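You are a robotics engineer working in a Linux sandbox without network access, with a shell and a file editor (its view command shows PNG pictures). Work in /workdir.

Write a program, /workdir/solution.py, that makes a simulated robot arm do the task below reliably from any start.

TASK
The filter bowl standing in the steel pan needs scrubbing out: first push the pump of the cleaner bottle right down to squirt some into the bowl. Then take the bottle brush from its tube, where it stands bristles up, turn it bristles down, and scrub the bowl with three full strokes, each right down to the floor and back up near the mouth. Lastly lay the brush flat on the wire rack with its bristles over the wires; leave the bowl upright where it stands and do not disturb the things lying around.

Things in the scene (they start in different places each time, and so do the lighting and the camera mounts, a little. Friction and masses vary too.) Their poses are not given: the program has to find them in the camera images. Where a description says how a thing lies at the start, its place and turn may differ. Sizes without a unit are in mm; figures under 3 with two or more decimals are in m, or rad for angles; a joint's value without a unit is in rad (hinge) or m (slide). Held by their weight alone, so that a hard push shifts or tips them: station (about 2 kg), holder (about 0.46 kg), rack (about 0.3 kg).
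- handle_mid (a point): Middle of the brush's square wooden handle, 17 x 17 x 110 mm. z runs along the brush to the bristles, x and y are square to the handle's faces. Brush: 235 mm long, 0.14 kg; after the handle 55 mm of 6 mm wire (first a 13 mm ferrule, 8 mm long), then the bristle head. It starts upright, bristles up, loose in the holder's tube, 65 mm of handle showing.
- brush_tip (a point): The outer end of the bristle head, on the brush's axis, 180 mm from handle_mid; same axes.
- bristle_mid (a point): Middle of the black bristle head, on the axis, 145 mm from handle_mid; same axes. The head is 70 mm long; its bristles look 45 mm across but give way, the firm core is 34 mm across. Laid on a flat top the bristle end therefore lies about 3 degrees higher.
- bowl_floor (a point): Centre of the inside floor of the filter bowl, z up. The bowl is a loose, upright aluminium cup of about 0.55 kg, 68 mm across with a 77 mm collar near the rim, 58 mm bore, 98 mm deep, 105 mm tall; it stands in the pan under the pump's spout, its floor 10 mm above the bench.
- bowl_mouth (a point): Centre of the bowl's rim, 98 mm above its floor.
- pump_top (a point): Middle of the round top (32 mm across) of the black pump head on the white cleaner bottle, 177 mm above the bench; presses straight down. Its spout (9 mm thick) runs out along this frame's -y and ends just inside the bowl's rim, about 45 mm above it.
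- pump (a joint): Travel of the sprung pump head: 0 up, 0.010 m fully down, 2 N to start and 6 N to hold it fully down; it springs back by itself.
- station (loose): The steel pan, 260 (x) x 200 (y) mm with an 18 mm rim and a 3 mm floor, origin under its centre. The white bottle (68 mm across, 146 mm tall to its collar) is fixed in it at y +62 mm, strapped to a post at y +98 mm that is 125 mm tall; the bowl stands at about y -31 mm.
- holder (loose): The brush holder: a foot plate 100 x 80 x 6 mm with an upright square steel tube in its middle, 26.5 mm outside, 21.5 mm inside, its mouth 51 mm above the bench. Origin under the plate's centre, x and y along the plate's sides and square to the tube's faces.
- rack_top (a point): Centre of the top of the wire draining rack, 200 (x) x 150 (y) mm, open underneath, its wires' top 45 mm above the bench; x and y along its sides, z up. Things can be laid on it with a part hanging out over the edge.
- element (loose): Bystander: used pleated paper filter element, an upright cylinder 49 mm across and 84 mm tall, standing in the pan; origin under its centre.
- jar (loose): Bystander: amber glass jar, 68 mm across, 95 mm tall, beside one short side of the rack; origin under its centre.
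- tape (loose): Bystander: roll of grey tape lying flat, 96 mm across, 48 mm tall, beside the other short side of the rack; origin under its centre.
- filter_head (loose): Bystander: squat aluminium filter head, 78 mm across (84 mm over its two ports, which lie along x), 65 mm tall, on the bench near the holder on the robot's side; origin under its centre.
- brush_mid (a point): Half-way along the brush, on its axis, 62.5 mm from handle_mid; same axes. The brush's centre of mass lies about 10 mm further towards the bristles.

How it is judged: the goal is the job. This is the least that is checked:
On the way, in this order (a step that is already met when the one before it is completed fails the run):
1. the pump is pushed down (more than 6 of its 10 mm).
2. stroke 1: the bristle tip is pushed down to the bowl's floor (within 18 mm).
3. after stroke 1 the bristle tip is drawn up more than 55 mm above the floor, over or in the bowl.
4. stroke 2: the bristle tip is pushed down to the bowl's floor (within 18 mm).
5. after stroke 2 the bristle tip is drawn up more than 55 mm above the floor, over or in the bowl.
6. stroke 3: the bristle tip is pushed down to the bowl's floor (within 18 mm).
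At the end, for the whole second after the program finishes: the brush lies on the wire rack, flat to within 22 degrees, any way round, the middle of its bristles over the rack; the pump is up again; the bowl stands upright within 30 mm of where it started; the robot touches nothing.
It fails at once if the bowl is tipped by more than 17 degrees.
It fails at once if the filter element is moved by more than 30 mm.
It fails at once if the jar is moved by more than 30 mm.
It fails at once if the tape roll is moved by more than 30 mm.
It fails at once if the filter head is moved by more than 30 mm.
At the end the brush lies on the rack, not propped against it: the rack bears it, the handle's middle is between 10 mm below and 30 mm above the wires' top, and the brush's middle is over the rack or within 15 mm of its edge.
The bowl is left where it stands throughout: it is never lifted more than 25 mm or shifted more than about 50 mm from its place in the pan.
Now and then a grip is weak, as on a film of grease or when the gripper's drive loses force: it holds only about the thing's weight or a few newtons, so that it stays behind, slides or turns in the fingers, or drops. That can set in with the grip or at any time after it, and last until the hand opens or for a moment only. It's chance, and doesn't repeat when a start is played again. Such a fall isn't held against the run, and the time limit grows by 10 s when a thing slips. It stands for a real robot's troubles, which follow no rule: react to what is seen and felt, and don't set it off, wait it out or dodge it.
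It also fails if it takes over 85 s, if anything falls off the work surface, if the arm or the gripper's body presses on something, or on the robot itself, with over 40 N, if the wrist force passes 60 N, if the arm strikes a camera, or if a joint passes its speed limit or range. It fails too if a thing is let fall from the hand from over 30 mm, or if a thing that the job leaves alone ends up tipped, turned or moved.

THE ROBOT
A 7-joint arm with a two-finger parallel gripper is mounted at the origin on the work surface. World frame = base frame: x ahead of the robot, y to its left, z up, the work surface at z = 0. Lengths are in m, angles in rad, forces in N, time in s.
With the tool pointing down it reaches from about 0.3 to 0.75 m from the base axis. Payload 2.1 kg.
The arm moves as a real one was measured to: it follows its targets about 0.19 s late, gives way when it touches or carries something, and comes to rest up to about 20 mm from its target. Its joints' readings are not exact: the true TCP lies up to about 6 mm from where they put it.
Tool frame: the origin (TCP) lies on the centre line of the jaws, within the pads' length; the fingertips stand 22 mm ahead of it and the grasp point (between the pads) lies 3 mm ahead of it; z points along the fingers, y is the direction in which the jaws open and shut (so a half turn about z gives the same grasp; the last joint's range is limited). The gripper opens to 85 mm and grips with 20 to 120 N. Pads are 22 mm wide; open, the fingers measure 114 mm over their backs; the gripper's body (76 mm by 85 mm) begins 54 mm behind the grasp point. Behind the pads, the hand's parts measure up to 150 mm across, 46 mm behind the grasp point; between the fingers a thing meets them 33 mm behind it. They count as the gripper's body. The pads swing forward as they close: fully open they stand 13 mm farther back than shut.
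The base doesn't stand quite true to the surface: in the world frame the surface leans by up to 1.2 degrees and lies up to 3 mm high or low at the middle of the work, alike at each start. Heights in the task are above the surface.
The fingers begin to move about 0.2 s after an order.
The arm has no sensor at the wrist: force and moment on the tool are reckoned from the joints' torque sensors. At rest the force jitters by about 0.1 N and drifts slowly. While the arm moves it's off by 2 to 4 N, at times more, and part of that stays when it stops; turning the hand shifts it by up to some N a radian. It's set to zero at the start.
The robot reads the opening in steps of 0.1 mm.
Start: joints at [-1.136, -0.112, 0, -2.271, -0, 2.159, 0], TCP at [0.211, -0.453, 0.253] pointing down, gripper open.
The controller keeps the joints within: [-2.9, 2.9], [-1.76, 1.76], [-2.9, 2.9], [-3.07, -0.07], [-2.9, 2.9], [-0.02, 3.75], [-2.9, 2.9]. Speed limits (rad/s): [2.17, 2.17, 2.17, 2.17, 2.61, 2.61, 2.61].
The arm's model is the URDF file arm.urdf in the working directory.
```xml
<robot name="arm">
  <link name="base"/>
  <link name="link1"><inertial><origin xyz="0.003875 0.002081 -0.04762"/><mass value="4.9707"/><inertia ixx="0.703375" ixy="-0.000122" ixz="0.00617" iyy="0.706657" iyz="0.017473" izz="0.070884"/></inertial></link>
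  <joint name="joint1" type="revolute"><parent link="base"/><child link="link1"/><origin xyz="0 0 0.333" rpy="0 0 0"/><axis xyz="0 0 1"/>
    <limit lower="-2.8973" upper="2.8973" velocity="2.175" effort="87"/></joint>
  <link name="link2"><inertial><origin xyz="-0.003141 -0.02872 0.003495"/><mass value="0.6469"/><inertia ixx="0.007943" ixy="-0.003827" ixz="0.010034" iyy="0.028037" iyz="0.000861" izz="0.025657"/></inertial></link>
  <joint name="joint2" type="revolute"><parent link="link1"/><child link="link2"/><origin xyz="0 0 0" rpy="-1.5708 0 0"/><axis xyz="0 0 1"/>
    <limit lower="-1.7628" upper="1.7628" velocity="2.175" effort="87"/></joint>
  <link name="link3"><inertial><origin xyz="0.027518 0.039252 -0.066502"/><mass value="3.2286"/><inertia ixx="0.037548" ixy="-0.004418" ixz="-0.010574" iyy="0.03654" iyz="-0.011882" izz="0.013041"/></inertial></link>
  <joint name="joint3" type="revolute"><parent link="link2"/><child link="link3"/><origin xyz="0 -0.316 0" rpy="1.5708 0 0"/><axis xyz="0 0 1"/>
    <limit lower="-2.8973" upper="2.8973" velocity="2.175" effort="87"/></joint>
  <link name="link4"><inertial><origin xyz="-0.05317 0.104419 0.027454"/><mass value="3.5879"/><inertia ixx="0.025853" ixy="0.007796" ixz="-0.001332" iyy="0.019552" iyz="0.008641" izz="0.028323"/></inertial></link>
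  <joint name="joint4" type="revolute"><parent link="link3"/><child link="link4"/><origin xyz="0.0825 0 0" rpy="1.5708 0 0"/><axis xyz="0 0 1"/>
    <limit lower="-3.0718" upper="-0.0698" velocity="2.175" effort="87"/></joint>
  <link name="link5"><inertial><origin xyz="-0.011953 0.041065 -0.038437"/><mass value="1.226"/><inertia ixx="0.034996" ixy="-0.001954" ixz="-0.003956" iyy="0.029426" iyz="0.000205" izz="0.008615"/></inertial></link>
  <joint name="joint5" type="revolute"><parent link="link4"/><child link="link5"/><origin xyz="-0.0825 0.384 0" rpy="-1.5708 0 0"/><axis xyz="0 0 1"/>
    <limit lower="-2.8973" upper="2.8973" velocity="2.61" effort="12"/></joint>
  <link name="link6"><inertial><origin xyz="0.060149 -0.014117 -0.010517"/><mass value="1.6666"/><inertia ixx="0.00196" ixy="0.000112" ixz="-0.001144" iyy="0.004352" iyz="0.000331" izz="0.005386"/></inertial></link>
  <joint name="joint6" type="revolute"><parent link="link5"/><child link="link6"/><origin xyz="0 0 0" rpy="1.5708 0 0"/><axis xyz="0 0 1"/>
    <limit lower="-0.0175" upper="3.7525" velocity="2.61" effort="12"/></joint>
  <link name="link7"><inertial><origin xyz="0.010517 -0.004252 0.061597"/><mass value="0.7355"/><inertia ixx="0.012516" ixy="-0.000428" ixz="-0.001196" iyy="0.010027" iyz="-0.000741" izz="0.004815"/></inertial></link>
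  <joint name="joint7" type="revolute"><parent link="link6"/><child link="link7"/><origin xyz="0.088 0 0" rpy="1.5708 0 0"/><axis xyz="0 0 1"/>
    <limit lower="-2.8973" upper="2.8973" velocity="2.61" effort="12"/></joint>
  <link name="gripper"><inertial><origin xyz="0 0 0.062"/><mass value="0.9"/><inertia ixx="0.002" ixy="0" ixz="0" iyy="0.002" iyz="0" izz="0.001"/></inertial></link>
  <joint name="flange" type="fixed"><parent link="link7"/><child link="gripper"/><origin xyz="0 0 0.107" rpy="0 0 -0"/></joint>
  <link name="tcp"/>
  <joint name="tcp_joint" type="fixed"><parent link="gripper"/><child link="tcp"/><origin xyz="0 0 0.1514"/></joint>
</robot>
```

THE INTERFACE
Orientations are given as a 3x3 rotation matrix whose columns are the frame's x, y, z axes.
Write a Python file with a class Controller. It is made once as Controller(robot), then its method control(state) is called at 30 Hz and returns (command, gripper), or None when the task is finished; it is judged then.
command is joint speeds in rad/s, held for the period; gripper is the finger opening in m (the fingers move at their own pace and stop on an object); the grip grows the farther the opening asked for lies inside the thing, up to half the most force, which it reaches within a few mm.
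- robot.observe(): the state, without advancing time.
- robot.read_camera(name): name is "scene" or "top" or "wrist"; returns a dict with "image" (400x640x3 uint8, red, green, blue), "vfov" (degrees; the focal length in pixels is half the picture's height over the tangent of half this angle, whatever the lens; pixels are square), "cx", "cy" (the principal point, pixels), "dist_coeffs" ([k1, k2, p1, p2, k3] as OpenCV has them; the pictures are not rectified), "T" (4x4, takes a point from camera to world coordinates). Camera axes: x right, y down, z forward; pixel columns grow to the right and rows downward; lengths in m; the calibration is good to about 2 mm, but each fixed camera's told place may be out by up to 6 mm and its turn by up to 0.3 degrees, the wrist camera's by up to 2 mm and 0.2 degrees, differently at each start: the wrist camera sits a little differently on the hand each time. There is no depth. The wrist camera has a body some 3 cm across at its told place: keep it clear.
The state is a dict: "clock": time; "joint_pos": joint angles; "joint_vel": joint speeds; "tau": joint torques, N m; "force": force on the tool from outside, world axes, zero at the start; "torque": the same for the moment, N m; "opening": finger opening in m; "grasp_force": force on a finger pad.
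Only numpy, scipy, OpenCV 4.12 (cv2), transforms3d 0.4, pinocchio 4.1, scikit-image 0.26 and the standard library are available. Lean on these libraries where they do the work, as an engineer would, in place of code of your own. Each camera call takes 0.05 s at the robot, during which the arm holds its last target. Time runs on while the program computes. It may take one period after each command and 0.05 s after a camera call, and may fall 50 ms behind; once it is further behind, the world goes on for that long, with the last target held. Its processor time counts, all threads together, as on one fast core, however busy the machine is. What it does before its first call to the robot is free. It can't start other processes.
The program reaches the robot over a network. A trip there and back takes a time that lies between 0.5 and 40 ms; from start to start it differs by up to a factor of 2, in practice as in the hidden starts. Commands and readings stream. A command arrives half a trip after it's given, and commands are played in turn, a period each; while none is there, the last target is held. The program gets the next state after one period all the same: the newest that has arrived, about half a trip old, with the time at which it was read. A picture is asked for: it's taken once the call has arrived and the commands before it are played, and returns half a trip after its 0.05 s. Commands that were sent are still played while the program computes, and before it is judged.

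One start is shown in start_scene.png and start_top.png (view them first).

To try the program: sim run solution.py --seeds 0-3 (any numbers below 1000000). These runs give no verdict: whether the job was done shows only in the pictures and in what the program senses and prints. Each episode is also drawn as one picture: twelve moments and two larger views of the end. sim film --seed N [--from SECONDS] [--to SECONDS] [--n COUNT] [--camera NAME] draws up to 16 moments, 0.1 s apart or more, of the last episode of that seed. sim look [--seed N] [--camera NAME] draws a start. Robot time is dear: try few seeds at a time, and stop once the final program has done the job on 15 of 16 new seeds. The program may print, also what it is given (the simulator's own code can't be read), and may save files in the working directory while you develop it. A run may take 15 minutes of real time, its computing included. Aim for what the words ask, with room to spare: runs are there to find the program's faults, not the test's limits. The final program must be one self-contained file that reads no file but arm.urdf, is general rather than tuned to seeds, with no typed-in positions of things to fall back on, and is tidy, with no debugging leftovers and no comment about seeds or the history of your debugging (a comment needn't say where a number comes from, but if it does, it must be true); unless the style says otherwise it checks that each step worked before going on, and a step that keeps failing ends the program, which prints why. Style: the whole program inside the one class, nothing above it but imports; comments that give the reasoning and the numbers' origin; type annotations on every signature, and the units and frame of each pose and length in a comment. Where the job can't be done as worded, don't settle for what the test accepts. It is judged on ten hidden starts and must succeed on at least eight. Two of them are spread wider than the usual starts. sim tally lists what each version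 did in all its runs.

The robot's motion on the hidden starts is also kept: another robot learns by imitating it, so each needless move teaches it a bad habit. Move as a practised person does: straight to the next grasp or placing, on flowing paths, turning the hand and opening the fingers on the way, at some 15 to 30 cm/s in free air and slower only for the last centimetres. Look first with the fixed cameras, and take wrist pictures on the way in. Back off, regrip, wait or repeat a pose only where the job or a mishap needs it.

View /workdir/start_scene.png

View /workdir/start_top.png

```bash
cd /workdir; ls -la; sim --help; sim run --help; sim look --help; sim film --help; nproc; python -V; python -c "import matplotlib; print(matplotlib.__version__)"
```

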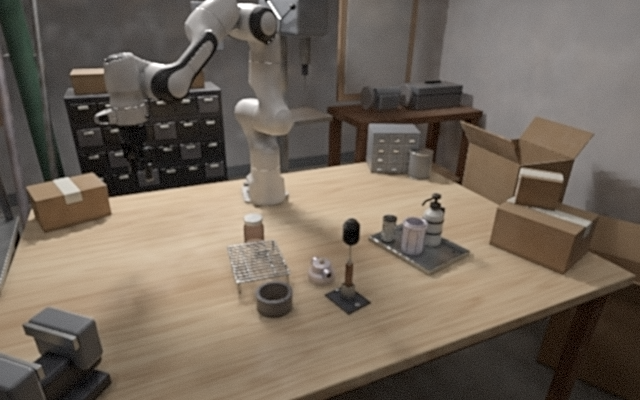

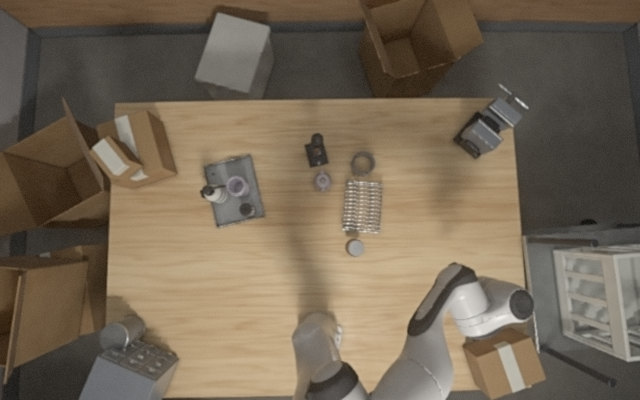

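```text
total 712
drwxr-xr-x  3 agent agent   4096 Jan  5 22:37 .
drwxr-xr-x 23 root  root    4096 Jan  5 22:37 ..
-rw-r--r--  1 agent agent   3563 Jan  1  1970 arm.urdf
drwxr-xr-x  2 agent agent   4096 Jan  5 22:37 pics
-rw-r--r--  1 agent agent 373897 Jan  1  1970 start_scene.png
-rw-r--r--  1 agent agent 333182 Jan  1  1970 start_top.png
usage: sim [-h] {run,look,film,tally} ...

positional arguments:
  {run,look,film,tally}

options:
  -h, --help            show this help message and exit
usage: sim run [-h] [--seeds SEEDS] [--film] program

positional arguments:
  program

options:
  -h, --help     show this help message and exit
  --seeds SEEDS
  --film
usage: sim look [-h] [--seed SEED] [--camera CAMERA]

options:
  -h, --help       show this help message and exit
  --seed SEED
  --camera CAMERA
usage: sim film [-h] [--seed SEED] [--from START] [--to STOP] [--n N]
                [--camera CAMERA]

options:
  -h, --help       show this help message and exit
  --seed SEED
  --from START
  --to STOP
  --n N
  --camera CAMERA
4
Python 3.13.15
Traceback (most recent call last):
  File "<string>", line 1, in <module>
    import matplotlib; print(matplotlib.__version__)
    ^^^^^^^^^^^^^^^^^
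ModuleNotFoundError: No module named 'matplotlib'
```

```bash
cd /workdir; for s in 0 1 2; do time sim look --seed $s; done; sim look --seed 0 --camera wrist; ls pics; sim tally; which gcc g++; pip list 2>/dev/null
```

```text
picture: /workdir/pics/look_1.png
picture: /workdir/pics/look_2.png
picture: /workdir/pics/look_3.png
picture: /workdir/pics/look_4.png
look_1.png
look_2.png
look_3.png
look_4.png
no runs yet

real	0m1.784s
user	0m0.021s
sys	0m0.005s

real	0m1.581s
user	0m0.017s
sys	0m0.008s

real	0m1.680s
user	0m0.023s
sys	0m0.000s
which: no gcc in (/usr/local/sbin:/usr/local/bin:/usr/sbin:/usr/bin:/sbin:/bin)
which: no g++ in (/usr/local/sbin:/usr/local/bin:/usr/sbin:/usr/bin:/sbin:/bin)
```

View /workdir/pics/look_1.png

View /workdir/pics/look_2.png

View /workdir/pics/look_4.png

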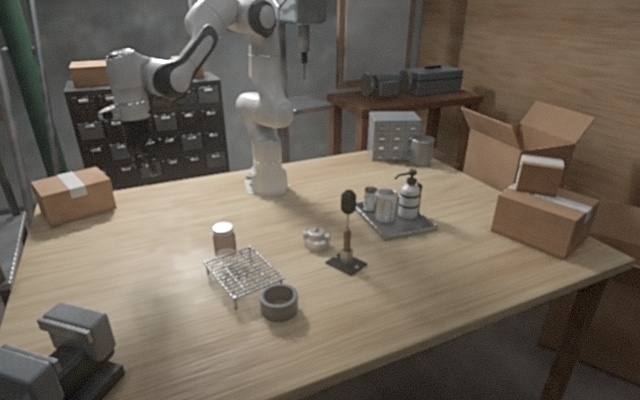

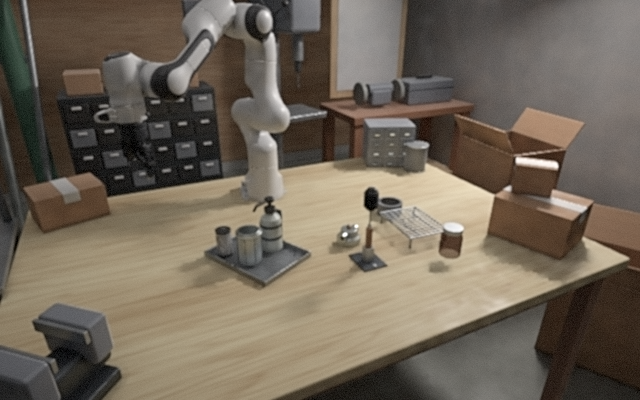

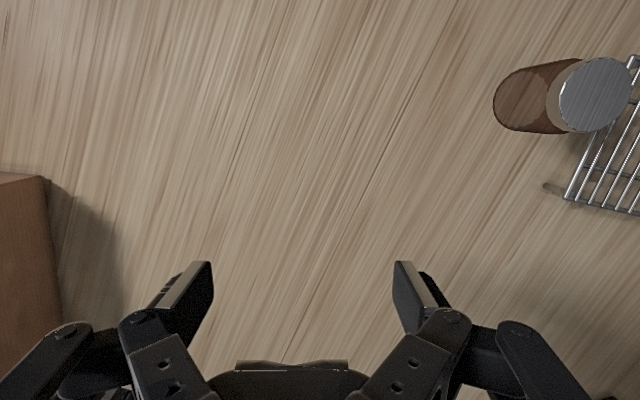

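```bash
cd /workdir; mkdir -p data dev; cat > dev/cap.py <<'E'
import pickle, os, numpy as np
class Controller:
    def __init__(self, robot):
        self.r=robot
    def control(self, s):
        d={n:self.r.read_camera(n) for n in ("scene","top","wrist")}
        d['state']=s
        import hashlib
        h=hashlib.md5(d['top']['T'].tobytes()).hexdigest()[:6]
        pickle.dump(d,open(f'data/cap_{h}.pkl','wb'))
        print('ID',h)
        np.set_printoptions(precision=4,suppress=True)
        for n in ("scene","top","wrist"):
            print(n,{k:v for k,v in d[n].items() if k!='image'})
        print(s)
        return None
E
time sim run dev/cap.py --seeds 0-1; ls data pics
```

```bash
cd /workdir; for s in $(seq 0 23); do p=$(sim look --seed $s --camera top | awk '{print $2}'); mv $p data/top_$s.png; done
python -c "
import cv2,numpy as np
I=[cv2.imread(f'data/top_{s}.png')[80:330,130:500] for s in range(24)]
for s,i in enumerate(I): cv2.putText(i,str(s),(5,20),0,0.7,(0,0,255),2)
cv2.imwrite('pics/m.png',np.vstack([np.hstack(I[r*4:r*4+4]) for r in range(6)]))"
```

View /workdir/pics/m.png

```text
seed 0: ran (1.47 s)
  peaks (forces smoothed over 0.04 s; joint_speed as a share of its limit): {'wrist_N': 0.05, 'joint_speed': 0.0}
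  printed:
    ID 323a2f
    scene {'vfov': 50.84709270975148, 'cx': 320.9051828243818, 'cy': 207.20377314787854, 'dist_coeffs': array([-0.005,  0.   ,  0.   ,  0.   ,  0.   ]), 'T': array([[ 0.426 ,  0.3997, -0.8116,  1.5174],
           [ 0.9047, -0.1938,  0.3794, -0.4739],
           [-0.0056, -0.8959, -0.4442,  0.7163],
           [ 0.    ,  0.    ,  0.    ,  1.    ]])}
    top {'vfov': 63.55954067999897, 'cx': 315.98323297964566, 'cy': 198.57395338311198, 'dist_coeffs': array([-0.0254,  0.    ,  0.    ,  0.    ,  0.    ]), 'T': array([[-0.0073, -0.9971,  0.0753,  0.4148],
           [-0.9999,  0.0067, -0.0086,  0.0011],
           [ 0.0081, -0.0754, -0.9971,  1.3048],
           [ 0.    ,  0.    ,  0.    ,  1.    ]])}
    wrist {'vfov': 66.06388241352093, 'cx': 318.5909883280411, 'cy': 201.99923846448803, 'dist_coeffs': array([0.0121, 0.    , 0.    , 0.    , 0.    ]), 'T': array([[ 0.9067,  0.4028,  0.1253,  0.1865],
           [ 0.4218, -0.8661, -0.2681, -0.3812],
           [ 0.0005,  0.296 , -0.9552,  0.3719],
           [ 0.    ,  0.    ,  0.    ,  1.    ]])}
    {'clock': 0.0, 'joint_pos': array([-1.136 , -0.1061,  0.    , -2.2701, -0.    ,  2.1593,  0.    ]), 'joint_vel': array([-0.0008, -0.    , -0.0006,  0.0006,  0.0006,  0.0008, -0.0001]), 'tau': array([  0.3337, -27.0784,   0.2588,  22.8157,   0.578 ,   2.5657,
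            -0.0848]), 'force': array([0., 0., 0.]), 'torque': array([-0.0039, -0.0025, -0.0058]), 'grasp_force': 0.0, 'opening': 0.08536500000000001}
seed 1: ran (1.47 s)
  peaks (forces smoothed over 0.04 s; joint_speed as a share of its limit): {'wrist_N': 0.05, 'joint_speed': 0.0}
  printed:
    ID 57f658
    scene {'vfov': 50.84709270975148, 'cx': 320.9051828243818, 'cy': 207.20377314787854, 'dist_coeffs': array([-0.005,  0.   ,  0.   ,  0.   ,  0.   ]), 'T': array([[ 0.444 ,  0.3762, -0.8132,  1.5197],
           [ 0.896 , -0.1878,  0.4023, -0.4956],
           [-0.0014, -0.9073, -0.4205,  0.6781],
           [ 0.    ,  0.    ,  0.    ,  1.    ]])}
    top {'vfov': 63.55954067999897, 'cx': 315.98323297964566, 'cy': 198.57395338311198, 'dist_coeffs': array([-0.0254,  0.    ,  0.    ,  0.    ,  0.    ]), 'T': array([[-0.0201, -0.9962,  0.0849,  0.3975],
           [-0.9998,  0.0197, -0.0052,  0.0118],
           [ 0.0035, -0.0849, -0.9964,  1.326 ],
           [ 0.    ,  0.    ,  0.    ,  1.    ]])}
    wrist {'vfov': 66.06388241352093, 'cx': 318.5909883280411, 'cy': 201.99923846448803, 'dist_coeffs': array([0.0121, 0.    , 0.    , 0.    , 0.    ]), 'T': array([[ 0.9067,  0.4028,  0.1253,  0.1865],
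           [ 0.4218, -0.8661, -0.2681, -0.3812],
           [ 0.0005,  0.296 , -0.9552,  0.3719],
           [ 0.    ,  0.    ,  0.    ,  1.    ]])}
    {'clock': 0.0, 'joint_pos': array([-1.136 , -0.1061,  0.    , -2.2702,  0.    ,  2.1594, -0.    ]), 'joint_vel': array([-0.0007,  0.0002,  0.0007,  0.0012,  0.0007,  0.0003,  0.0001]), 'tau': array([  0.3344, -27.0734,   0.2612,  22.8217,   0.5825,   2.5676,
            -0.0849]), 'force': array([0., 0., 0.]), 'torque': array([ 0.0057, -0.0131,  0.0039]), 'grasp_force': 0.0, 'opening': 0.08536500000000001}
2 run
data:
cap_323a2f.pkl
cap_57f658.pkl

pics:
look_1.png
look_2.png
look_3.png
look_4.png

real	0m3.292s
user	0m0.031s
sys	0m0.017s
```

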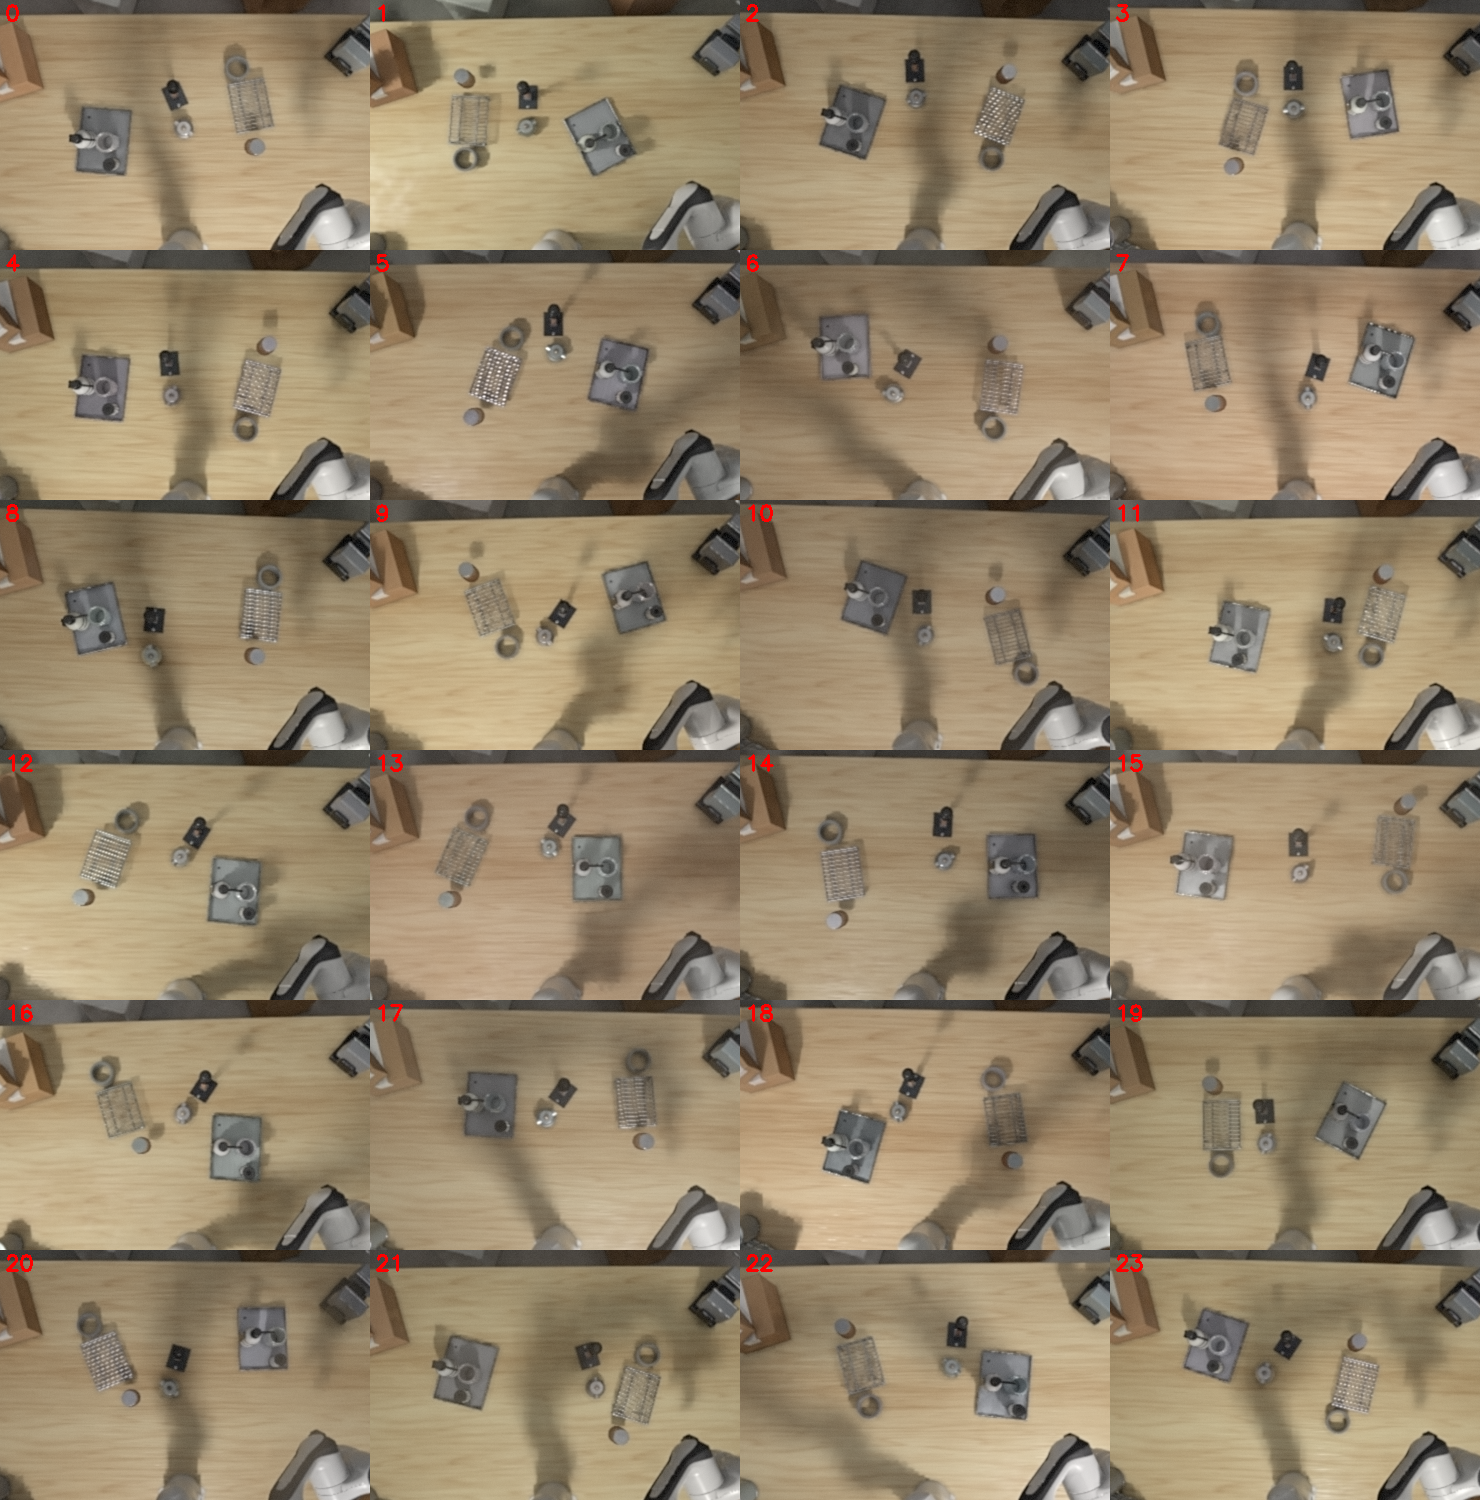

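```bash
cd /workdir; sim run dev/cap.py --seeds 2-23 | grep -E "^seed|ID" | paste - - | awk '{gsub(":","",$2); print $2,$NF}' | while read s h; do mv data/cap_$h.pkl data/s$s.pkl; done; mv data/cap_323a2f.pkl data/s0.pkl; mv data/cap_57f658.pkl data/s1.pkl; rm data/top_*; ls data
python -c "
import cv2,numpy as np,pickle
rows=[]
for s in (0,9,15):
    d=pickle.load(open(f'data/s{s}.pkl','rb'))
    a=cv2.resize(d['top']['image'][115:265,180:450],None,fx=3.3,fy=3.3,interpolation=cv2.INTER_CUBIC)
    b=cv2.resize(d['scene']['image'][170:320,200:470],None,fx=3.3,fy=3.3,interpolation=cv2.INTER_CUBIC)
    rows.append(np.hstack([a,b]))
cv2.imwrite('pics/m.png',np.vstack(rows)[...,::-1])"
```

View /workdir/pics/m.png

```text
s0.pkl
s1.pkl
s10.pkl
s11.pkl
s12.pkl
s13.pkl
s14.pkl
s15.pkl
s16.pkl
s17.pkl
s18.pkl
s19.pkl
s2.pkl
s20.pkl
s21.pkl
s22.pkl
s23.pkl
s3.pkl
s4.pkl
s5.pkl
s6.pkl
s7.pkl
s8.pkl
s9.pkl
```

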